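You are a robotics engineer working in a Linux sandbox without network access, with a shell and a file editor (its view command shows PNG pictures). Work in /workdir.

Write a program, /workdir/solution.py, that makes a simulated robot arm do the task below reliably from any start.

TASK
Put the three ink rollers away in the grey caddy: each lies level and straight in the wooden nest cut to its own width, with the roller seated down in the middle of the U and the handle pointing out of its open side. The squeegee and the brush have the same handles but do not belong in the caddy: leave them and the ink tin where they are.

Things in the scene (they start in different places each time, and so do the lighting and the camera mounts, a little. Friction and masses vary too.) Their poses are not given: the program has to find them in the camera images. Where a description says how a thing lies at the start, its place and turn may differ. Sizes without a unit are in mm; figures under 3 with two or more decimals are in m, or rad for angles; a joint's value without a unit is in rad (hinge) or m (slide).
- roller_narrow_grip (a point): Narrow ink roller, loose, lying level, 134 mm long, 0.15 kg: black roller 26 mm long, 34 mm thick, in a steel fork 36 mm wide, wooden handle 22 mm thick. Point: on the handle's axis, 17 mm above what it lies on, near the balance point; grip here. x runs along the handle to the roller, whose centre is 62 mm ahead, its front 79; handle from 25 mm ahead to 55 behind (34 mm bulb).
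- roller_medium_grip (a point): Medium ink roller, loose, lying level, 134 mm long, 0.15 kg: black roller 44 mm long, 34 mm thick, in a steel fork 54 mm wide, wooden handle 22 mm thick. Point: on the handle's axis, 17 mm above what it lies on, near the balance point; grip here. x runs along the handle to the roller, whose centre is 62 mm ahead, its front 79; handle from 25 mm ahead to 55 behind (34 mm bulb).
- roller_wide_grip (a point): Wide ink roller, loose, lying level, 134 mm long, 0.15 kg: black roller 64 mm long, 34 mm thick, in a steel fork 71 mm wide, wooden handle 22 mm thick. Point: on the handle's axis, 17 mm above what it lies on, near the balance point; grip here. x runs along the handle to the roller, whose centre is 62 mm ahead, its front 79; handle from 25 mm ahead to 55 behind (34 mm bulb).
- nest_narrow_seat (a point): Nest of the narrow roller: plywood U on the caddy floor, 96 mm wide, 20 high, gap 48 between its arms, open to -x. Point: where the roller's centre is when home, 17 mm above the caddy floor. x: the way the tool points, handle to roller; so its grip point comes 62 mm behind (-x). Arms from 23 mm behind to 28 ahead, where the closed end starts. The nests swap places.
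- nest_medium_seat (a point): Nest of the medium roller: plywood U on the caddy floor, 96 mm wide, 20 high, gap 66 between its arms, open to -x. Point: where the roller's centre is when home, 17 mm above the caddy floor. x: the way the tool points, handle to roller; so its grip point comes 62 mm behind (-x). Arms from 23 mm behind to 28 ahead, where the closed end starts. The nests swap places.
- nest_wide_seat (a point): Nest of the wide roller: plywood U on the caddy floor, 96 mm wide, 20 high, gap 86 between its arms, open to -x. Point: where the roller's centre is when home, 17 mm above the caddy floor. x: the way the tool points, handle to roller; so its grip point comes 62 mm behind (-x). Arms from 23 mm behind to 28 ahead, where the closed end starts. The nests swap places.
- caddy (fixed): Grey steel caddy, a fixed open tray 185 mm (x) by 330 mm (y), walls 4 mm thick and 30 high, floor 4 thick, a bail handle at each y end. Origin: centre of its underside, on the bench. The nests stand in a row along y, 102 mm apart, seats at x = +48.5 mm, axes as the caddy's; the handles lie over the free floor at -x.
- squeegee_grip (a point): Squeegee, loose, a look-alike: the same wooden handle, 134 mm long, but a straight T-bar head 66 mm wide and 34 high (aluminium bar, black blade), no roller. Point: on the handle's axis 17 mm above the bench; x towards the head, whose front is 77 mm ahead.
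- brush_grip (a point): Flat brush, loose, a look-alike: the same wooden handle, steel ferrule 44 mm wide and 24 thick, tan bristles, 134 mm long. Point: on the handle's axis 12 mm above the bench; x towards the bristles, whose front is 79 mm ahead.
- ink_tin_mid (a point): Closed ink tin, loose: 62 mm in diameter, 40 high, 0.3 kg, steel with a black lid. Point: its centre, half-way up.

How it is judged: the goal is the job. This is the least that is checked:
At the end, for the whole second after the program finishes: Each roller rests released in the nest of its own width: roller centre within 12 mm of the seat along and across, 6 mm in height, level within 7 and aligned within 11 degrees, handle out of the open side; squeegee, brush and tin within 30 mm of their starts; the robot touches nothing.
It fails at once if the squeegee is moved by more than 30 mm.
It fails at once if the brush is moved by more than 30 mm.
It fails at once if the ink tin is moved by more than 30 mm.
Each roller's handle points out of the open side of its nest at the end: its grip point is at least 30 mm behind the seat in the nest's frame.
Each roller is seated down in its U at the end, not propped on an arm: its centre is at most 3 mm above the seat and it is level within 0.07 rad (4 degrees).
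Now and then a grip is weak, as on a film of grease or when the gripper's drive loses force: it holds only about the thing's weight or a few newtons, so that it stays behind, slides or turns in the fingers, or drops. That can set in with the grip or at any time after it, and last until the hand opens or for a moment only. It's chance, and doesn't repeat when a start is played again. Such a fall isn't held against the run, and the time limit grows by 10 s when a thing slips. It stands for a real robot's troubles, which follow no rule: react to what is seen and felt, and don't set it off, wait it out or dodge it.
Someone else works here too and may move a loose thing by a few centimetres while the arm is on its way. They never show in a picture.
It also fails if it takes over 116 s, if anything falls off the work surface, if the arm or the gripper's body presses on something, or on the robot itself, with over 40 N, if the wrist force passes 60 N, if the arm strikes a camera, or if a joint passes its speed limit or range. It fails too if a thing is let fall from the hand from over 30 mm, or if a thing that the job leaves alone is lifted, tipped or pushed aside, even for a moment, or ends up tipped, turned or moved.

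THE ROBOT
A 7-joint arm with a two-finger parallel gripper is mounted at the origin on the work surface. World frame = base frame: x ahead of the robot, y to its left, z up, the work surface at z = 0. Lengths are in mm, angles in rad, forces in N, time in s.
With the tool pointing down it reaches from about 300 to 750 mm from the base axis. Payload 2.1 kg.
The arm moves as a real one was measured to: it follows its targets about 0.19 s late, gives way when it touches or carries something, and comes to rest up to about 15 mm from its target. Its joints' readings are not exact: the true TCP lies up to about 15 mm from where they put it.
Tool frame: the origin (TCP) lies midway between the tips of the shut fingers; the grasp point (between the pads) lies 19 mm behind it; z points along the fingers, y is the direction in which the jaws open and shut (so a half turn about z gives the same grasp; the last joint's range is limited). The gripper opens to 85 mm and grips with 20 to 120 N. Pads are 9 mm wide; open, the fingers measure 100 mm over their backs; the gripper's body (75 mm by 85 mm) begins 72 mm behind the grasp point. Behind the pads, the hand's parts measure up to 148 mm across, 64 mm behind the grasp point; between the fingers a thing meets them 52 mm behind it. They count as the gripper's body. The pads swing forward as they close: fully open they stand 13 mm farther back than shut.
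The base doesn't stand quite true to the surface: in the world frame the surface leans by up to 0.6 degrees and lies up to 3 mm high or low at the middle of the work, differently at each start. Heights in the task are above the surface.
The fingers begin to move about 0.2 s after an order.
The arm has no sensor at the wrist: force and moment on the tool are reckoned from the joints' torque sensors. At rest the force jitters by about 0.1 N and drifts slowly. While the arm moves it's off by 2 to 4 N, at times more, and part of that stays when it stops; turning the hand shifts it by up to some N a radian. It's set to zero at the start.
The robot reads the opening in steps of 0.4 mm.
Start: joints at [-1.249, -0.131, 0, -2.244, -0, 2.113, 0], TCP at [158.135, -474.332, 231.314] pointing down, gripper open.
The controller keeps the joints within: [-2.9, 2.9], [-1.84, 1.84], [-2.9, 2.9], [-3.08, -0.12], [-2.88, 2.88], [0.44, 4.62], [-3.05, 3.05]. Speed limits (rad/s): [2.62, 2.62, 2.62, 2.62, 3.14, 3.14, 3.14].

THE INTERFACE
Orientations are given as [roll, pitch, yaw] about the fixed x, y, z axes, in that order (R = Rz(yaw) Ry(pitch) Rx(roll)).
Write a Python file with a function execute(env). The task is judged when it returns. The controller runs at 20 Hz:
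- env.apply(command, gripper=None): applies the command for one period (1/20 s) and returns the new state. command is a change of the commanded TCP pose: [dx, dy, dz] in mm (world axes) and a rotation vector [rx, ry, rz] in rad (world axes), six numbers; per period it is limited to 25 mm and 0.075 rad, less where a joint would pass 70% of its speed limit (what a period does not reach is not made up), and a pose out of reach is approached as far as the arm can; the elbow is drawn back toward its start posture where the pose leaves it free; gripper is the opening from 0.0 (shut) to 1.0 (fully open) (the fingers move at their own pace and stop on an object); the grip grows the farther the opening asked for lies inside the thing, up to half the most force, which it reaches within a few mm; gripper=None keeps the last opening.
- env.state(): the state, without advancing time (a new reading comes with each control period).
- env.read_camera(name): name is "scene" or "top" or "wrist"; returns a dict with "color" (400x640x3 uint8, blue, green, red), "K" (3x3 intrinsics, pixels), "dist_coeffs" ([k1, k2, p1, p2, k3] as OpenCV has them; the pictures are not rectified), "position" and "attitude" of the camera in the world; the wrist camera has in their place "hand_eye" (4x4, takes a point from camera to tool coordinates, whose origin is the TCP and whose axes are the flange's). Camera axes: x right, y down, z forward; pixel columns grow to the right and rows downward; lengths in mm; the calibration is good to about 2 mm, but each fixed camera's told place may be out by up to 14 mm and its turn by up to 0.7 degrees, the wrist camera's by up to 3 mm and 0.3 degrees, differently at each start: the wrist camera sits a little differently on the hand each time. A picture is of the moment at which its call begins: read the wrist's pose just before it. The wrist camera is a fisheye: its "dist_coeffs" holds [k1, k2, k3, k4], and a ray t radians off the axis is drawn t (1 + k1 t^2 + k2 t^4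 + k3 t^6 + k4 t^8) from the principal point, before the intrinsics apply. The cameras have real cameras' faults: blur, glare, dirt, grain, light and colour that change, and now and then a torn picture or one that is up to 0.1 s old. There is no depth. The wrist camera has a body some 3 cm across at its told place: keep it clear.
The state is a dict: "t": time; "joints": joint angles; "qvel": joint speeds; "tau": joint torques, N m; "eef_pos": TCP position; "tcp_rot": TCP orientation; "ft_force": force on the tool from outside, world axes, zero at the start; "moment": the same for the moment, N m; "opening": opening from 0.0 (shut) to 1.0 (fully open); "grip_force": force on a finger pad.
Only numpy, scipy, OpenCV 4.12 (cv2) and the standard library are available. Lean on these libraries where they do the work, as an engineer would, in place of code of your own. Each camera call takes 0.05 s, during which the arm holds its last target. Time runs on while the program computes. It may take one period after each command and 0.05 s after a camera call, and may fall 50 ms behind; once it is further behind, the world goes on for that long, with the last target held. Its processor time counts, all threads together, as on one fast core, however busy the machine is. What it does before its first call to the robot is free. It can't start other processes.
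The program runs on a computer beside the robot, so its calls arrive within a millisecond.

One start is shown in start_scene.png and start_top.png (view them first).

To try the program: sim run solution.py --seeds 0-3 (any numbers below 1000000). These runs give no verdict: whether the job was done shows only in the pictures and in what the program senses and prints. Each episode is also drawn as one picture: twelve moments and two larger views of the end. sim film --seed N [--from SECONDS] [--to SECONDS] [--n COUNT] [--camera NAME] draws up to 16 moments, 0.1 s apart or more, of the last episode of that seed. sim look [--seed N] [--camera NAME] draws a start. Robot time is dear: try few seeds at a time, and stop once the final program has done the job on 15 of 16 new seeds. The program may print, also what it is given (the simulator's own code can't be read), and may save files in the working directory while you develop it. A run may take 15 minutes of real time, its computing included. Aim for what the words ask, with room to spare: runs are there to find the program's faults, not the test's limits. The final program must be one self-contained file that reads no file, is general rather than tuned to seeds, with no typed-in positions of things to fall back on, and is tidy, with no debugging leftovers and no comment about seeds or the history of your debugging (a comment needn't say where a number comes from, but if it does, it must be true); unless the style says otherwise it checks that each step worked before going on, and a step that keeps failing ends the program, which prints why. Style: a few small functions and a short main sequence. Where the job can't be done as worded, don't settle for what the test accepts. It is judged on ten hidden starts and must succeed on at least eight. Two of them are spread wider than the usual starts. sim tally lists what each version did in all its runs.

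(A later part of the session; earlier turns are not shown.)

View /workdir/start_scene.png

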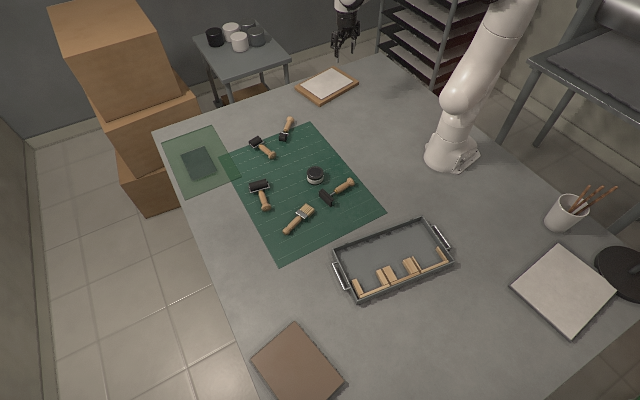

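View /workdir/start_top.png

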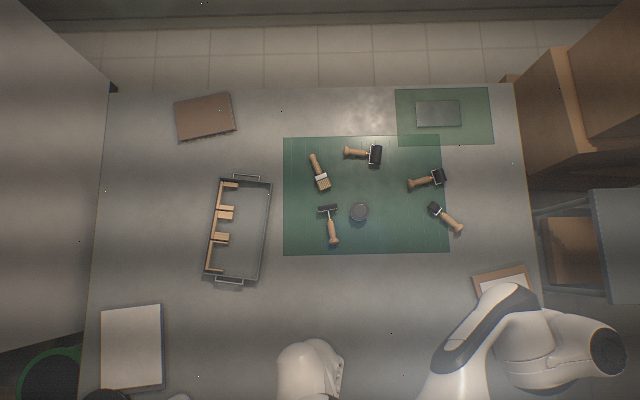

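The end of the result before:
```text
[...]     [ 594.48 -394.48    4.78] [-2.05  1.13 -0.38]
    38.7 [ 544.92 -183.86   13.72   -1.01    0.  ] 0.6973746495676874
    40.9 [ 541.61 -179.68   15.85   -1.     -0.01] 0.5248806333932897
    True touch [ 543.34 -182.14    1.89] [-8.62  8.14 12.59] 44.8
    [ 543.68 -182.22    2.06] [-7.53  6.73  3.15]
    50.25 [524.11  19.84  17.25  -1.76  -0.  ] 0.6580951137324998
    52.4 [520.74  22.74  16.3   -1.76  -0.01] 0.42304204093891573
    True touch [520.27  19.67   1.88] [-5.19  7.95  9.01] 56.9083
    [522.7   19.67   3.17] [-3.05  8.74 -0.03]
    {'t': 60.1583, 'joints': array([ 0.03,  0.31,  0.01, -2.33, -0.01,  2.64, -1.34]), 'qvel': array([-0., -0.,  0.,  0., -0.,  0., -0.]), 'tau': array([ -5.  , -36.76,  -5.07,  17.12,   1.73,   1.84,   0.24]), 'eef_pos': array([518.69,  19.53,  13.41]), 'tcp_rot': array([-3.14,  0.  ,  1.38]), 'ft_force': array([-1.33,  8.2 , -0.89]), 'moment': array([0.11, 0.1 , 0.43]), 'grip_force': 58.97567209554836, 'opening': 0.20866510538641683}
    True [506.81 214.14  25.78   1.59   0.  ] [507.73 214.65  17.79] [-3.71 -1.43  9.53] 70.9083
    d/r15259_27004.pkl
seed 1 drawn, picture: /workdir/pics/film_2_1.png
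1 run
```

```bash
cd /workdir; cat > show.py <<'E'
import pickle,sys,cv2,numpy as np
rec,log=pickle.load(open(sys.argv[1],'rb'))
a,b=int(sys.argv[2]),int(sys.argv[3])
I=[]
for i,(c,s) in list(enumerate(rec))[a:b]:
    im=c['color'].copy();cv2.putText(im,'%d t=%.1f z=%.0f'%(i,s['t'],s['eef_pos'][2]),(5,18),0,.6,(0,255,255),2);I.append(im)
while len(I)%3:I.append(I[0]*0)
print(len(rec));cv2.imwrite('m.png',np.vstack([np.hstack(I[i:i+3]) for i in range(0,len(I),3)]))
E
python3 show.py d/r15259_27004.pkl 7 27
cat > plot.py <<'E'
import pickle,sys,cv2,numpy as np
from scipy.spatial.transform import Rotation as R
rec,log=pickle.load(open(sys.argv[1],'rb'))
a,b=float(sys.argv[2]),float(sys.argv[3]);n=int(sys.argv[4])
np.set_printoptions(precision=1,suppress=True,linewidth=170)
for c,g,s in [l for l in log if a<=l[2]['t']<=b][::n]:
    print('%.2f'%s['t'],s['eef_pos'],np.degrees((np.array(s['tcp_rot'])-[np.pi,0,0]+np.pi)%(2*np.pi)-np.pi),s['ft_force'],'%.1f %.1f'%(s['opening']*85,s['grip_force']),c[:3])
E
python3 plot.py d/r15259_27004.pkl 50 76 2
```

View /workdir/m.png

```text
26
50.00 [504.   85.2 152.3] [-0.1 -0.1 78.6] [-2.9  7.9  1. ] 46.9 0.0 [ 0.3 -0.  -0.3]
50.10 [503.8  85.5 152. ] [-0.1 -0.1 78.9] [-3.1  7.5  1.3] 46.9 0.0 [ 0.3 -0.1 -0.3]
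50.20 [503.6  85.4 151.3] [ 0.  -0.1 79.2] [-3.   7.5  1.4] 46.9 0.0 [ 0.3 -0.1 -0.2]
50.45 [503.1  84.6 149.6] [ 0.2 -0.  79.6] [-3.1  8.2  2. ] 46.9 0.0 [ 0.4 -0.6 -0.9]
50.55 [503.   84.4 149.3] [ 0.2 -0.  79.7] [-2.8  8.1  2.9] 46.9 0.0 [ 1.1 -2.7 -3.6]
50.65 [502.8  83.  148. ] [ 0.4  0.  79.7] [-2.7  8.   2.7] 46.9 0.0 [ 1.7 -4.2 -5.5]
50.75 [502.1  78.6 143.9] [ 0.8  0.1 79.6] [-2.2  7.8  2.3] 46.9 0.0 [ 2.1 -5.1 -6.7]
50.85 [504.   71.6 136.1] [ 1.   0.1 79.5] [-2.8  8.6  1.5] 46.9 0.0 [ 2.2 -5.3 -7.2]
50.95 [508.2  62.8 124.5] [ 1.  -0.  79.3] [-2.6  8.6  1.9] 46.9 0.0 [ 2.1 -4.9 -6.7]
51.05 [512.4  52.8 110. ] [ 1.  -0.1 79.2] [-2.5  9.1  1.3] 46.9 0.0 [ 1.6 -3.8 -5.2]
51.15 [515.5  42.7  94.8] [ 1.  -0.1 79. ] [-3.2  7.7  0.6] 46.9 0.0 [ 1.  -2.  -2.7]
51.25 [517.2  34.5  81.7] [ 1.1 -0.1 78.8] [-3.1  7.7 -0.3] 46.9 0.0 [ 0.9 -0.4 -0.5]
51.35 [518.   29.7  73.1] [ 1.2 -0.1 78.8] [-3.1  7.9  0.2] 46.9 0.0 [ 1.  -0.2  0.2]
51.45 [519.5  28.7  70. ] [ 1.1 -0.1 78.8] [-3.3  8.8 -0. ] 46.9 0.0 [0.9 0.1 0.8]
51.55 [521.8  28.8  70.8] [ 0.9 -0.2 78.8] [-3.8  8.3 -0.3] 46.9 0.0 [0.6 0.1 0.9]
51.65 [524.6  29.   72.7] [ 0.6 -0.2 78.8] [-3.7  8.3  0.2] 46.9 0.0 [0.3 0.1 0.7]
51.75 [526.8  29.1  74.3] [ 0.4 -0.3 78.8] [-3.3  8.4 -0. ] 46.9 0.0 [0.  0.1 0.4]
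51.85 [528.1  29.1  75.1] [ 0.2 -0.3 78.8] [-3.1  8.2  0.3] 46.9 0.0 [-0.2  0.1  0.3]
51.95 [528.7  29.   75.4] [ 0.2 -0.3 78.9] [-3.2  8.4 -0.1] 46.9 0.0 [-0.3  0.1  0.2]
52.05 [528.8  29.2  75.5] [ 0.1 -0.2 79. ] [-3.4  8.2 -0.3] 46.9 0.0 [-0.3  0.1  0.2]
52.15 [528.8  29.6  75.5] [ 0.1 -0.2 79.1] [-3.   8.2 -0.1] 46.9 0.0 [-0.3  0.   0.2]
52.25 [528.7  30.   75.5] [ 0.1 -0.1 79.2] [-3.1  7.8  0.1] 46.9 0.0 [-0.3 -0.   0.2]
52.35 [528.7  30.3  75.5] [ 0.1 -0.1 79.3] [-2.9  7.5 -0.1] 46.9 0.0 [-0.3 -0.1  0.2]
52.71 [529.1  30.5  76.2] [ 0.  -0.1 79.4] [-3.2  7.8  0.3] 46.9 0.0 [-0.3 -0.3 -0.7]
52.81 [529.1  30.5  76.3] [ 0.  -0.1 79.4] [-3.   7.8  0.1] 46.9 0.0 [-0.7 -1.  -3.4]
52.91 [529.1  29.9  76. ] [-0.  -0.1 79.3] [-3.2  8.3  0.5] 46.9 0.0 [-0.9 -1.3 -4.7]
53.01 [528.3  28.3  73.8] [-0.2 -0.1 79.2] [-2.6  8.4  1.3] 46.9 0.0 [-1.  -1.4 -5. ]
53.11 [526.1  26.   67.9] [-0.4 -0.1 79.1] [-2.6  8.7  1.5] 46.9 0.0 [-0.7 -1.  -3.9]
53.21 [523.2  23.5  59.1] [-0.4  0.  79. ] [-2.6  9.1  0.3] 46.9 0.0 [-0.3 -0.3 -1.4]
53.31 [520.6  21.6  50.1] [-0.3  0.1 78.9] [-2.6  8.2  1.3] 46.9 0.0 [-0.1 -0.2 -1.2]
53.41 [519.   20.6  43.9] [-0.1  0.1 79. ] [-3.3  7.9  0.1] 46.9 0.0 [ 0.1 -0.1 -0.6]
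53.51 [518.5  20.2  40.5] [ 0.   0.1 79.1] [-3.2  8.5  0.8] 46.9 0.0 [ 0.2 -0.1 -0.1]
53.61 [518.4  20.   39.2] [ 0.1  0.2 79.2] [-3.3  8.6  0.8] 46.9 0.0 [ 0.2 -0.   0.2]
53.71 [518.5  20.   39.2] [ 0.   0.2 79.3] [-3.6  8.5  0.9] 46.9 0.0 [ 0.2 -0.   0.3]
53.81 [518.6  19.9  39.2] [ 0.   0.2 79.3] [-3.6  8.2  1.1] 46.9 0.0 [ 0.2 -0.   0.3]
53.91 [518.6  19.7  39.2] [ 0.   0.2 79.4] [-3.6  8.   1. ] 46.9 0.0 [ 0.2 -0.   0.3]
54.01 [518.7  19.6  39.2] [-0.   0.2 79.4] [-3.6  8.1  0.9] 46.9 0.0 [0.2 0.  0.2]
54.11 [518.7  19.5  39.2] [-0.   0.2 79.4] [-3.6  8.   0.8] 46.9 0.0 [0.2 0.  0.2]
54.21 [518.8  19.4  39.3] [-0.   0.2 79.4] [-3.7  8.4  0.7] 46.9 0.0 [0.2 0.  0.2]
54.31 [519.2  19.3  39.5] [-0.   0.2 79.4] [-3.9  8.3  0.5] 46.9 0.0 [0.1 0.1 0.2]
54.41 [519.7  19.3  39.9] [-0.1  0.1 79.4] [-4.   7.9  0.3] 46.9 0.0 [0.1 0.1 0.2]
54.66 [520.8  19.3  40.5] [-0.2  0.1 79.4] [-3.7  7.9 -0.1] 46.9 0.0 [-0.1  0.1 -1. ]
54.76 [520.8  19.3  40.5] [-0.2  0.1 79.4] [-3.8  7.9 -0.4] 46.9 0.0 [-0.1  0.1 -1. ]
54.86 [520.7  19.3  40.5] [-0.2  0.1 79.4] [-3.7  7.9 -0.2] 46.9 0.0 [-0.1  0.1 -1. ]
54.96 [520.5  19.3  40.1] [-0.2  0.1 79.4] [-3.4  8.3 -0.4] 46.9 0.0 [-0.1  0.1 -1. ]
55.06 [520.2  19.3  39. ] [-0.1  0.1 79.4] [-3.1  8.5 -0.2] 46.9 0.0 [-0.   0.1 -1. ]
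55.16 [520.   19.3  37.2] [-0.1  0.1 79.4] [-2.9  9.1  0.5] 46.9 0.0 [ 0.   0.1 -1. ]
55.26 [519.9  19.3  35. ] [-0.   0.1 79.4] [-3.1  9.   0.3] 46.9 0.0 [ 0.   0.1 -1. ]
55.36 [519.8  19.4  32.8] [-0.   0.1 79.4] [-2.7  8.6  0.6] 46.9 0.0 [ 0.1  0.1 -1. ]
55.46 [519.7  19.4  30.6] [ 0.   0.1 79.4] [-2.8  8.7  0.5] 46.9 0.0 [ 0.1  0.1 -1. ]
55.56 [519.7  19.4  28.5] [ 0.   0.1 79.4] [-2.6  8.8  0.7] 46.9 0.0 [ 0.1  0.1 -1. ]
55.66 [519.7  19.5  26.5] [ 0.   0.1 79.4] [-2.5  9.1  0.9] 46.9 0.0 [ 0.1  0.1 -1. ]
55.76 [519.7  19.5  24.5] [-0.   0.1 79.4] [-2.8  8.9  1.3] 46.9 0.0 [ 0.1  0.  -1. ]
55.86 [519.7  19.5  22.6] [-0.   0.1 79.4] [-3.1  8.8  0.8] 46.9 0.0 [ 0.1  0.  -1. ]
55.96 [519.6  19.5  20.6] [-0.   0.1 79.4] [-2.7  9.1  0.6] 46.9 0.0 [ 0.1  0.  -1. ]
56.06 [519.6  19.6  18.6] [-0.   0.1 79.4] [-2.5  8.7  0.9] 46.9 0.0 [ 0.1  0.  -1. ]
56.16 [519.5  19.6  16.6] [-0.   0.1 79.4] [-3.2  9.4  1. ] 46.9 0.0 [ 0.1  0.  -1. ]
56.26 [519.4  19.6  14.6] [-0.   0.1 79.4] [-2.8  8.7  1.2] 46.9 0.0 [ 0.1  0.  -1. ]
56.36 [519.3  19.7  12.6] [-0.   0.1 79.4] [-2.7  9.1  1.3] 46.9 0.0 [ 0.1  0.  -1. ]
56.46 [519.3  19.7  10.6] [-0.   0.1 79.4] [-2.6  8.5  1.2] 46.9 0.0 [ 0.1  0.  -1. ]
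56.56 [519.4  19.7   8.7] [-0.   0.1 79.4] [-2.1  7.9  0.3] 46.9 0.0 [ 0.1  0.  -1. ]
56.66 [519.7  19.7   6.8] [-0.   0.1 79.4] [-2.   8.1  0.4] 46.9 0.0 [ 0.1  0.  -1. ]
56.76 [519.9  19.7   4.8] [-0.   0.1 79.4] [-2.6  8.1  0.7] 46.9 0.0 [ 0.1  0.  -1. ]
56.86 [520.2  19.7   2.9] [-0.   0.1 79.4] [-3.1  8.2  1. ] 46.9 0.0 [ 0.  0. -1.]
56.96 [520.6  19.6   1.9] [-0.1  0.1 79.4] [-9.3  8.2  8.7] 46.9 3.7 [0.  0.  7.6]
57.06 [520.7  19.6   2. ] [-0.1  0.  79.4] [-4.5  8.6  2.8] 46.9 0.8 [0. 0. 0.]
57.16 [521.6  19.6   2.5] [-0.2  0.  79.4] [-3.1  8.5  0.2] 46.9 0.0 [0. 0. 0.]
57.26 [522.5  19.7   3. ] [-0.2  0.  79.4] [-3.3  8.7 -0.1] 46.9 0.0 [0. 0. 0.]
57.36 [522.8  19.7   3.2] [-0.3  0.  79.4] [-3.   8.9  0.1] 46.9 0.0 [-0.1  0.   0.8]
57.46 [522.9  19.7   3.3] [-0.3  0.  79.4] [-3.3  9.   0.1] 46.9 0.0 [-0.1  0.   2.6]
57.56 [523.5  19.7   3.6] [-0.3 -0.  79.4] [-3.4  9.5  0.3] 46.9 0.0 [-0.1  0.   2. ]
57.66 [525.1  19.8   4.7] [-0.5 -0.  79.4] [-2.4  8.9  0.2] 46.9 0.0 [-0.5  0.   0.4]
57.76 [526.7  19.8   6.4] [-0.7 -0.1 79.4] [-2.5  8.7  0.2] 46.9 0.0 [-0.7  0.   0.8]
57.86 [527.7  19.8   8. ] [-0.9 -0.1 79.4] [-2.5  9.1  0.3] 46.9 0.0 [-0.8 -0.   0.7]
57.96 [528.5  19.8   9.5] [-1.  -0.2 79.4] [-3.2  9.1  0.3] 46.9 0.0 [-1.  -0.   0.5]
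58.06 [528.2  19.8  10.7] [-0.9 -0.1 79.4] [-3.7  9.1  0.3] 46.9 0.0 [-1.  -0.   0.3]
58.16 [527.2  19.7  11.6] [-0.7 -0.1 79.4] [-2.8  8.3 -0. ] 46.9 0.0 [-0.9  0.   0.2]
58.26 [526.1  19.7  12.5] [-0.5 -0.  79.4] [-2.8  9.3 -0.2] 46.9 0.0 [-0.8  0.   0.1]
58.36 [525.1  19.6  13.1] [-0.3  0.  79.4] [-2.7  9.4 -0.5] 46.9 0.0 [-0.6  0.   0. ]
58.46 [524.1  19.6  13.4] [-0.2  0.  79.4] [-2.7  8.6 -0.4] 46.9 0.0 [-0.5  0.  -0. ]
58.56 [523.   19.5  13.4] [-0.1  0.1 79.4] [-2.6  8.9 -0.5] 46.9 0.0 [-0.4  0.  -0.1]
58.66 [521.9  19.5  13.2] [-0.   0.1 79.4] [-2.   8.2  0. ] 46.9 0.0 [-0.3  0.  -0. ]
58.76 [520.9  19.5  13. ] [ 0.   0.1 79.3] [-1.7  8.2 -0.6] 46.9 0.0 [-0.1  0.  -0. ]
59.01 [519.5  19.5  12.9] [ 0.1  0.1 79.3] [-1.6  8.4 -1. ] 46.9 0.0 [0. 0. 0.]
59.11 [519.5  19.5  13. ] [ 0.1  0.1 79.3] [-1.8  8.1 -1.1] 46.9 0.0 [0. 0. 0.]
59.21 [519.5  19.5  13. ] [ 0.1  0.1 79.3] [-1.9  8.2 -1.1] 41.0 0.0 [0. 0. 0.]
59.31 [519.5  19.5  13. ] [ 0.1  0.1 79.3] [-1.9  8.1 -1. ] 26.0 0.0 [0. 0. 0.]
59.41 [519.5  19.6  13.8] [ 0.1  0.  79.3] [-1.5  8.7 -1.8] 17.7 58.8 [0. 0. 0.]
59.51 [518.7  19.5  13.4] [ 0.1  0.1 79.3] [-1.1  8.3  0.3] 17.7 59.2 [0. 0. 0.]
59.61 [518.7  19.5  13.4] [ 0.1  0.1 79.3] [-1.3  8.3 -0.7] 17.7 59.0 [0. 0. 0.]
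59.71 [518.7  19.5  13.4] [ 0.1  0.1 79.3] [-1.3  8.2 -0.7] 17.7 59.0 [0. 0. 0.]
59.81 [518.7  19.5  13.4] [ 0.1  0.1 79.3] [-1.3  8.2 -0.8] 17.7 59.0 [0. 0. 0.]
59.91 [518.7  19.5  13.4] [ 0.1  0.1 79.3] [-1.3  8.2 -0.8] 17.7 59.0 [0. 0. 0.]
60.01 [518.7  19.5  13.4] [ 0.1  0.1 79.3] [-1.4  8.2 -0.8] 17.7 59.0 [0. 0. 0.]
60.11 [518.7  19.5  13.4] [ 0.1  0.1 79.3] [-1.4  8.2 -0.9] 17.7 59.0 [0. 0. 0.]
60.36 [518.7  19.5  13.4] [ 0.1  0.1 79.3] [-1.3  8.2 -0.8] 17.7 59.0 [0.1 0.  1. ]
60.46 [518.7  19.5  13.5] [ 0.1  0.1 79.3] [-1.6  8.1 -1.7] 17.7 58.9 [0.1 0.  4.4]
60.56 [518.3  19.5  14.1] [ 0.2  0.1 79.3] [-1.7  7.9 -3.2] 17.7 58.8 [0.1 0.  6.7]
60.66 [517.3  19.4  18.2] [ 0.5  0.1 79.3] [-1.4  8.3 -4. ] 17.7 58.8 [0.1 0.  8.1]
60.76 [516.6  19.2  27.9] [ 0.6  0.2 79.3] [-3.4  8.2 -3.2] 17.7 58.8 [0.2 0.  8.4]
60.86 [516.6  19.   43. ] [ 0.7  0.3 79.3] [-2.6  8.5 -2.8] 17.7 58.8 [0.2 0.  7.4]
60.96 [517.3  18.9  61. ] [ 0.5  0.3 79.3] [-2.9  8.4 -2. ] 17.7 58.8 [0.2 0.  5.1]
61.06 [518.1  18.7  78.7] [ 0.3  0.2 79.2] [-2.5  7.8 -1.9] 17.7 58.8 [0.1 0.1 1.5]
61.16 [518.4  18.6  92.2] [ 0.   0.2 79.2] [-3.1  8.3 -1.2] 17.7 58.8 [0.2 0.1 0.3]
61.26 [518.7  18.6  99.6] [-0.2  0.1 79.2] [-2.8  8.2 -1.9] 17.7 58.8 [ 0.2  0.1 -0.5]
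61.36 [519.   18.7 101.4] [-0.3  0.1 79.2] [-2.8  7.6 -2.3] 17.7 58.8 [ 0.2  0.1 -1. ]
61.46 [518.6  18.8 101.1] [-0.3  0.1 79.1] [-3.2  7.4 -2.4] 17.7 58.8 [ 0.2  0.1 -1. ]
61.56 [518.4  18.9 100.6] [-0.2  0.1 79.1] [-3.   7.2 -1.7] 17.7 58.8 [ 0.2  0.1 -1. ]
61.66 [517.8  19.   99.4] [-0.1  0.1 79.1] [-3.   8.3 -0.6] 17.7 58.8 [ 0.2  0.1 -0.9]
61.76 [517.   19.   97.5] [ 0.1  0.1 79.1] [-2.9  7.8 -0.8] 17.7 58.8 [ 0.3  0.1 -0.7]
61.86 [516.1  19.   95.6] [ 0.3  0.1 79.1] [-2.1  7.8  0. ] 17.7 58.8 [ 0.4  0.1 -0.4]
61.96 [515.3  19.   93.9] [ 0.5  0.2 79.1] [-2.7  7.9 -0.4] 17.7 58.8 [ 0.5  0.1 -0.2]
62.06 [514.7  19.1  92.7] [ 0.7  0.2 79.1] [-2.6  7.7 -0.5] 17.7 58.8 [ 0.6  0.1 -0. ]
62.16 [514.5  19.1  92.1] [ 0.7  0.2 79.2] [-2.2  8.  -0.4] 17.7 58.8 [0.7 0.1 0.1]
62.26 [514.4  19.1  92. ] [ 0.7  0.2 79.2] [-2.1  8.2 -0.2] 17.7 58.8 [0.7 0.1 0.1]
62.51 [515.1  19.2  92.5] [ 0.7  0.1 79.3] [-2.3  8.  -1. ] 17.7 58.8 [0.2 0.4 0. ]
62.61 [515.3  19.3  92.6] [ 0.7  0.1 79.2] [-2.4  8.  -1.2] 17.7 58.8 [0.2 0.9 0. ]
62.71 [515.4  19.7  92.8] [ 0.7  0.  79. ] [-2.2  7.5 -1.1] 17.7 58.8 [0.1 1.4 0. ]
62.81 [515.6  20.3  92.9] [ 0.7 -0.1 78. ] [-1.3  6.6 -1.7] 17.7 58.8 [0.1 1.9 0. ]
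62.91 [515.8  22.3  93.1] [ 0.7 -0.1 75.9] [-1.7  7.6 -2.1] 17.7 58.8 [0.1 2.3 0. ]
63.01 [515.9  26.   93.2] [ 0.6 -0.1 72.9] [-1.2  6.4 -1.9] 17.7 58.8 [0.  2.7 0. ]
63.11 [515.9  31.1  93.3] [ 0.6 -0.  69.2] [-2.5  6.7 -1.8] 17.7 58.8 [-0.  3.  0.]
63.21 [515.8  37.1  93.5] [ 0.6  0.  64.8] [-1.5  7.3 -1.4] 17.7 58.8 [-0.1  3.3  0. ]
63.31 [515.7  43.8  93.6] [ 0.5  0.1 59.8] [-0.5  6.6 -1.6] 17.7 58.8 [-0.1  3.5  0. ]
63.41 [515.6  50.8  93.7] [ 0.5  0.1 54.3] [-0.8  7.1 -1.1] 17.7 58.8 [-0.1  3.7  0. ]
63.51 [515.4  58.1  93.8] [ 0.4  0.1 48.2] [-0.1  6.  -1.2] 17.7 58.8 [-0.2  3.9  0. ]
63.61 [515.2  65.5  93.9] [ 0.4  0.1 41.7] [ 0.6  7.9 -0.5] 17.7 58.8 [-0.2  4.1  0. ]
63.71 [514.9  73.3  94. ] [ 0.3  0.1 34.8] [ 0.6  5.9 -1.4] 17.7 58.8 [-0.2  4.2  0. ]
63.81 [514.6  81.3  94.2] [ 0.3  0.1 27.6] [ 1.3  6.7 -1.8] 17.7 58.8 [-0.2  4.3  0. ]
63.91 [514.2  89.7  94.3] [ 0.2  0.1 20.2] [ 0.5  6.2 -1. ] 17.7 58.8 [-0.2  4.4  0. ]
64.01 [513.8  98.3  94.4] [ 0.2  0.1 12.6] [ 2.4  4.7 -2.2] 17.7 58.8 [-0.3  4.5  0. ]
64.11 [513.4 107.   94.5] [0.1 0.1 4.9] [ 2.3  5.7 -1.5] 17.7 58.8 [-0.3  4.5  0. ]
64.21 [513.  115.8  94.6] [ 0.1  0.  -2.9] [ 1.5  3.7 -1.1] 17.7 58.8 [-0.3  4.4  0.1]
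64.31 [512.6 124.6  94.7] [  0.1  -0.1 -10.7] [ 2.   2.7 -0.3] 17.7 58.8 [-0.3  4.4  0.1]
64.41 [512.3 133.4  94.7] [  0.1  -0.1 -18.3] [ 2.1  2.9 -0.4] 17.7 58.8 [-0.3  4.3  0.1]
64.51 [512.  142.   94.7] [  0.2  -0.2 -25.8] [ 1.6  2.2 -0.9] 17.7 58.8 [-0.3  4.2  0.1]
64.61 [511.7 150.4  94.7] [  0.2  -0.2 -33.1] [ 1.7  2.2 -0.7] 17.7 58.8 [-0.3  4.   0.1]
64.71 [511.4 158.7  94.7] [  0.3  -0.3 -40.3] [ 1.4  1.6 -1.1] 17.7 58.8 [-0.3  3.8  0.1]
64.81 [511.2 166.6  94.7] [  0.4  -0.3 -47.2] [ 2.5  1.6 -1. ] 17.7 58.8 [-0.3  3.6  0.1]
64.91 [511.  174.3  94.6] [  0.5  -0.3 -53.7] [ 0.5  1.2 -1.4] 17.7 58.8 [-0.3  3.4  0.1]
65.01 [510.9 181.6  94.6] [  0.6  -0.2 -59.9] [ 1.9  1.3 -1.1] 17.7 58.8 [-0.3  3.1  0.1]
65.11 [510.8 188.4  94.5] [  0.7  -0.2 -65.7] [ 0.2  0.9 -2.4] 17.7 58.8 [-0.3  2.7  0.1]
65.21 [510.7 194.7  94.5] [  0.8  -0.1 -71. ] [ 1.3  0.4 -0.2] 17.7 58.8 [-0.3  2.4  0.1]
65.31 [510.7 200.3  94.4] [  0.9   0.  -75.8] [ 0.8  0.6 -1.6] 17.7 58.8 [-0.3  2.   0.1]
65.41 [510.7 205.2  94.3] [  1.    0.1 -80. ] [ 0.1 -0.6 -2. ] 17.7 58.8 [-0.3  1.5  0.1]
65.51 [510.7 209.3  94.3] [  1.    0.2 -83.5] [-0.3 -0.4 -1.2] 17.7 58.8 [-0.2  1.1  0.1]
65.61 [510.5 212.4  94.2] [  1.    0.2 -86.4] [-1.  -0.3 -1.1] 17.7 58.8 [-0.2  0.6  0.1]
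65.71 [510.2 214.5  94.2] [  0.9   0.3 -88.4] [-1.1 -0.8 -1.3] 17.7 58.8 [-0.2  0.1  0.1]
65.81 [510.  215.5  94.3] [  0.8   0.2 -89.7] [-1.7 -0.5 -1.3] 17.7 58.8 [-0.4 -0.2  0.2]
65.91 [509.6 215.5  94.4] [  0.6   0.2 -90.2] [-1.5 -1.4 -1.7] 17.7 58.8 [-0.4 -0.2  0.2]
66.01 [509.  215.3  94.7] [  0.5   0.1 -90.3] [-0.8 -1.4 -2. ] 17.7 58.8 [-0.3 -0.1  0.1]
66.11 [508.5 215.   94.8] [  0.3   0.  -90.3] [-0.6 -1.4 -1.8] 17.7 58.8 [-0.2 -0.1  0.1]
66.21 [508.1 214.9  94.9] [  0.2  -0.  -90.3] [-0.3 -0.8 -1.7] 17.7 58.8 [-0.2 -0.1  0.1]
66.31 [507.8 214.8  95. ] [  0.1  -0.  -90.3] [-0.4 -0.9 -1.8] 17.7 58.8 [-0.1 -0.1  0.1]
66.41 [507.5 214.7  95. ] [  0.   -0.1 -90.3] [-0.7 -1.  -1.7] 17.7 58.8 [-0.1 -0.1  0.1]
66.51 [507.4 214.6  95. ] [  0.   -0.1 -90.3] [-0.7 -1.  -1.6] 17.7 58.8 [-0.1 -0.1  0.1]
66.61 [507.3 214.6  95. ] [ -0.   -0.1 -90.2] [-0.6 -0.6 -1.6] 17.7 58.8 [-0.1 -0.1  0.1]
66.71 [507.2 214.8  95. ] [ -0.   -0.1 -89.9] [-0.5 -0.4 -2. ] 17.7 58.8 [-0.  -0.1  0.1]
66.81 [507.  215.1  94.9] [ -0.   -0.1 -89.6] [-0.7 -0.1 -2.2] 17.7 58.8 [-0.  -0.1  0.1]
66.91 [506.9 215.3  94.9] [ -0.   -0.1 -89.4] [-1.  -0.4 -2.2] 17.7 58.8 [-0.  -0.1  0.1]
67.16 [507.  215.3  94.9] [ -0.   -0.1 -89. ] [-0.9 -0.7 -1.7] 17.7 58.8 [-0.  -0.1 -2.5]
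67.26 [507.  215.1  94.9] [ -0.1  -0.  -89. ] [-0.9 -0.6 -1.4] 17.7 58.8 [-0.  -0.1 -4.7]
67.36 [506.3 214.8  93.2] [ -0.2  -0.1 -89. ] [-0.3 -0.7 -1. ] 17.7 58.8 [ 0.  -0.  -5.5]
67.46 [504.2 213.8  87.9] [ -0.7  -0.3 -88.9] [-0.5 -1.1 -0.7] 17.7 58.8 [ 0.1 -0.  -5.1]
67.56 [502.9 213.   79.3] [ -1.1  -0.5 -88.9] [-1.4  0.1 -0.1] 17.7 58.8 [ 0.2  0.  -3.1]
67.66 [503.1 212.8  69.1] [ -1.3  -0.6 -88.9] [-0.2  0.4 -0.6] 17.7 58.8 [ 0.5  0.2 -1.3]
67.76 [503.5 212.8  60.2] [ -1.3  -0.6 -88.8] [-0.4  1.2 -1.1] 17.7 58.8 [ 0.4  0.2 -0.9]
67.86 [504.4 213.   54.6] [ -1.2  -0.6 -88.8] [-0.8  0.4 -0.4] 17.7 58.8 [ 0.4  0.2 -0.1]
67.96 [505.9 213.5  52.2] [ -0.9  -0.5 -88.9] [-0.3 -0.2 -1.4] 17.7 58.8 [0.2 0.1 0.3]
68.06 [507.3 214.1  52.1] [ -0.7  -0.4 -88.9] [-0.1 -0.1 -0.8] 17.7 58.8 [0.  0.  0.5]
68.16 [508.7 214.6  52.5] [ -0.4  -0.2 -88.9] [-0.1  0.2 -1.3] 17.7 58.8 [-0.2 -0.   0.4]
68.26 [509.6 215.   52.7] [ -0.2  -0.2 -88.9] [-0.6  0.5 -1.2] 17.7 58.8 [-0.3 -0.1  0.4]
68.36 [510.  215.2  52.7] [ -0.1  -0.1 -88.9] [-0.8  0.5 -1.2] 17.7 58.8 [-0.4 -0.1  0.4]
68.46 [510.  215.3  52.5] [ -0.1  -0.1 -88.9] [-0.5  0.3 -1.4] 17.7 58.8 [-0.4 -0.1  0.4]
68.56 [509.7 215.3  52.2] [ -0.1  -0.  -88.9] [-0.4  0.  -1.2] 17.7 58.8 [-0.4 -0.1  0.4]
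68.66 [509.4 215.2  52. ] [ -0.1  -0.  -88.9] [-0.4  0.2 -1.2] 17.7 58.8 [-0.3 -0.1  0.4]
68.76 [508.9 215.   52.3] [ -0.1  -0.  -88.9] [-0.5 -0.1 -1.7] 17.7 58.8 [-0.3 -0.1  0.4]
69.01 [507.9 214.7  54.5] [  0.    0.1 -88.9] [-0.9 -0.6 -1.3] 17.7 58.8 [-0.3 -0.1 -1.2]
69.11 [507.5 214.6  54.9] [  0.    0.1 -88.9] [-0.5 -1.  -1. ] 17.7 58.8 [-0.1 -0.1 -1.2]
69.21 [507.  214.4  54.2] [  0.    0.1 -88.9] [-1.  -0.8 -0.5] 17.7 58.8 [-0.1 -0.1 -1.2]
69.31 [506.  214.   52.9] [  0.1   0.1 -88.9] [-0.4 -0.6 -0.2] 17.7 58.8 [ 0.  -0.  -1.2]
69.41 [504.9 213.6  51.6] [  0.1   0.1 -88.9] [-1.1 -0.9  0.1] 17.7 58.8 [ 0.2  0.  -1.2]
69.51 [504.  213.2  50.4] [  0.1   0.1 -88.9] [-0.8 -0.3 -0.4] 17.7 58.8 [ 0.4  0.1 -1.2]
69.61 [503.5 213.   49.4] [  0.1   0.1 -88.9] [-0.9 -0.5 -0.3] 17.7 58.8 [ 0.5  0.2 -1.2]
69.71 [503.6 213.   47.9] [  0.1   0.2 -88.9] [-1.  -0.4 -0.5] 17.7 58.8 [ 0.5  0.2 -1.2]
69.81 [503.7 213.   45.8] [  0.1   0.2 -88.9] [-1.2 -0.5 -1.2] 17.7 58.8 [ 0.5  0.2 -1.2]
69.91 [503.6 213.   43.1] [  0.1   0.2 -88.9] [-1.6 -0.3 -0.6] 17.7 58.8 [ 0.5  0.2 -1.2]
70.01 [503.5 212.9  40.2] [  0.1   0.1 -88.9] [-0.6  0.1 -0.5] 17.7 58.8 [ 0.5  0.2 -1.2]
70.11 [503.4 212.8  37.3] [  0.1   0.1 -88.9] [-0.6 -0.7 -0.8] 17.7 58.8 [ 0.5  0.2 -1.2]
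70.21 [503.3 212.8  34.7] [  0.    0.1 -88.9] [-0.1 -0.1 -0.5] 17.7 58.8 [ 0.5  0.2 -1.2]
70.31 [503.7 213.   32.3] [  0.    0.1 -88.9] [-0.5 -0.1 -0.6] 17.7 58.8 [ 0.5  0.2 -1.2]
70.41 [504.5 213.3  30. ] [ -0.    0.1 -88.9] [-0.9 -0.3 -1.2] 17.7 58.8 [ 0.4  0.1 -1.2]
70.51 [505.5 213.7  27.7] [ -0.    0.1 -88.9] [-0.7 -0.9 -0.7] 17.7 58.8 [ 0.3  0.1 -1.2]
70.61 [506.4 214.1  25.3] [ -0.    0.1 -88.9] [-0.7 -0.2 -1.1] 17.7 58.8 [ 0.1  0.  -1.2]
70.71 [507.1 214.4  22.7] [ -0.    0.1 -88.9] [-1.3 -0.4 -1.9] 17.7 58.8 [ 0.  -0.  -1.2]
70.81 [507.5 214.5  20.1] [ -0.    0.1 -88.9] [ 0.2  0.2 -1.4] 17.7 58.8 [-0.1 -0.  -1.3]
70.91 [507.7 214.7  17.8] [ -0.    0.1 -88.9] [-3.7 -1.4  9.5] 17.7 60.1 [-0.1 -0.1 -1.2]
71.01 [508.3 214.8  18. ] [  0.1   0.1 -88.9] [-1.1 -0.1  0.4] 17.7 59.0 [0. 0. 0.]
71.11 [509.4 215.3  18.7] [  0.2   0.1 -88.9] [-0.8 -0.1 -1.2] 17.7 58.9 [0. 0. 0.]
71.21 [510.5 215.8  19.5] [  0.3   0.2 -88.9] [-0.9 -0.5 -2.3] 17.7 58.8 [0. 0. 0.]
71.46 [510.9 216.1  19.7] [  0.3   0.2 -88.9] [-1.2 -0.7 -2.6] 17.7 58.8 [0. 0. 0.]
71.56 [510.9 216.1  19.8] [  0.3   0.2 -88.9] [-1.1 -0.6 -2.6] 17.7 58.8 [0. 0. 0.]
71.66 [511.2 216.2  20. ] [  0.3   0.2 -88.9] [-0.3 -0.7 -1. ] 31.1 0.0 [0. 0. 0.]
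71.76 [512.  216.6  20.6] [  0.4   0.3 -88.9] [-0.3 -0.4 -0.3] 45.7 0.0 [0. 0. 0.]
71.86 [512.5 216.8  20.9] [  0.5   0.3 -88.9] [-0.6 -0.4 -0.7] 46.9 0.0 [0. 0. 0.]
71.96 [512.6 216.9  21. ] [  0.5   0.3 -88.9] [-0.8 -0.1 -0.5] 46.9 0.0 [0. 0. 0.]
72.06 [512.6 216.9  21. ] [  0.5   0.3 -88.9] [-0.7 -0.2 -0.5] 46.9 0.0 [0. 0. 0.]
72.16 [512.6 216.9  21. ] [  0.5   0.3 -88.9] [-0.7 -0.2 -0.4] 46.9 0.0 [0. 0. 0.]
72.41 [512.6 217.   21. ] [  0.5   0.3 -88.9] [-0.8 -0.2 -0.3] 46.9 0.0 [-0.3 -0.1  2.6]
72.51 [512.8 217.1  21.2] [  0.5   0.3 -88.9] [-1.2 -0.2 -0.3] 46.9 0.0 [-0.3 -0.1  5.4]
72.61 [514.3 217.7  23.3] [  0.7   0.4 -88.9] [-0.1 -0.3 -1. ] 46.9 0.0 [-0.3 -0.2  7.2]
72.71 [516.2 218.6  29.8] [  1.    0.6 -88.9] [-0.2 -0.2 -1.4] 46.9 0.0 [-0.4 -0.2  8.1]
72.81 [516.8 219.   41.4] [  1.    0.6 -88.9] [-0.9 -0.2 -0.8] 46.9 0.0 [-0.5 -0.2  7.7]
72.91 [517.  219.4  57.5] [  0.9   0.6 -88.9] [-0.7  0.3 -0.6] 46.9 0.0 [-0.5 -0.3  6.2]
73.01 [516.8 219.6  75. ] [  0.8   0.6 -88.9] [ 0.1 -0.4  0.7] 46.9 0.0 [-0.5 -0.3  3.3]
73.11 [516.  219.4  90.3] [  0.9   0.7 -88.9] [-0.7  0.3  0.9] 46.9 0.0 [-1.2 -0.6  0.5]
73.21 [515.  219.1 100.4] [  0.9   0.8 -88.9] [-1.4 -0.4 -0.1] 46.9 0.0 [-1.  -0.6 -0.2]
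73.31 [513.8 218.7 104.5] [  0.8   0.7 -88.9] [-0.6  0.2 -0.8] 46.9 0.0 [-0.9 -0.6 -0.9]
73.41 [512.3 218.  104.2] [  0.6   0.6 -88.9] [-0.4  0.2 -0.7] 46.9 0.0 [-0.8 -0.5 -1.1]
73.51 [510.  217.  102.2] [  0.3   0.5 -88.9] [-0.3 -0.  -0.8] 46.9 0.0 [-0.5 -0.4 -0.9]
73.61 [507.5 215.9 100.1] [  0.    0.4 -88.9] [-0.2  1.3  0. ] 46.9 0.0 [-0.2 -0.3 -0.6]
73.71 [505.5 215.1  98.4] [ -0.2   0.3 -88.9] [ 0.8  0.3 -0.4] 46.9 0.0 [ 0.1 -0.2 -0.4]
73.81 [504.2 214.5  97.3] [ -0.3   0.3 -88.9] [ 0.3 -0.5 -0.3] 46.9 0.0 [ 0.2 -0.1 -0.2]
73.91 [503.7 214.3  96.9] [ -0.4   0.2 -88.9] [ 0.5 -0.  -0.1] 46.9 0.0 [ 0.4 -0.  -0.2]
74.01 [503.6 214.2  96.8] [ -0.4   0.2 -88.9] [0.7 0.2 0.1] 46.9 0.0 [ 0.4 -0.  -0.1]
74.11 [503.7 214.   96.8] [ -0.4   0.2 -88.8] [0.6 0.3 0.1] 46.9 0.0 [ 0.4  0.  -0.1]
74.21 [503.8 213.8  96.8] [ -0.4   0.1 -88.8] [0.4 0.3 0. ] 46.9 0.0 [ 0.4  0.  -0.1]
```

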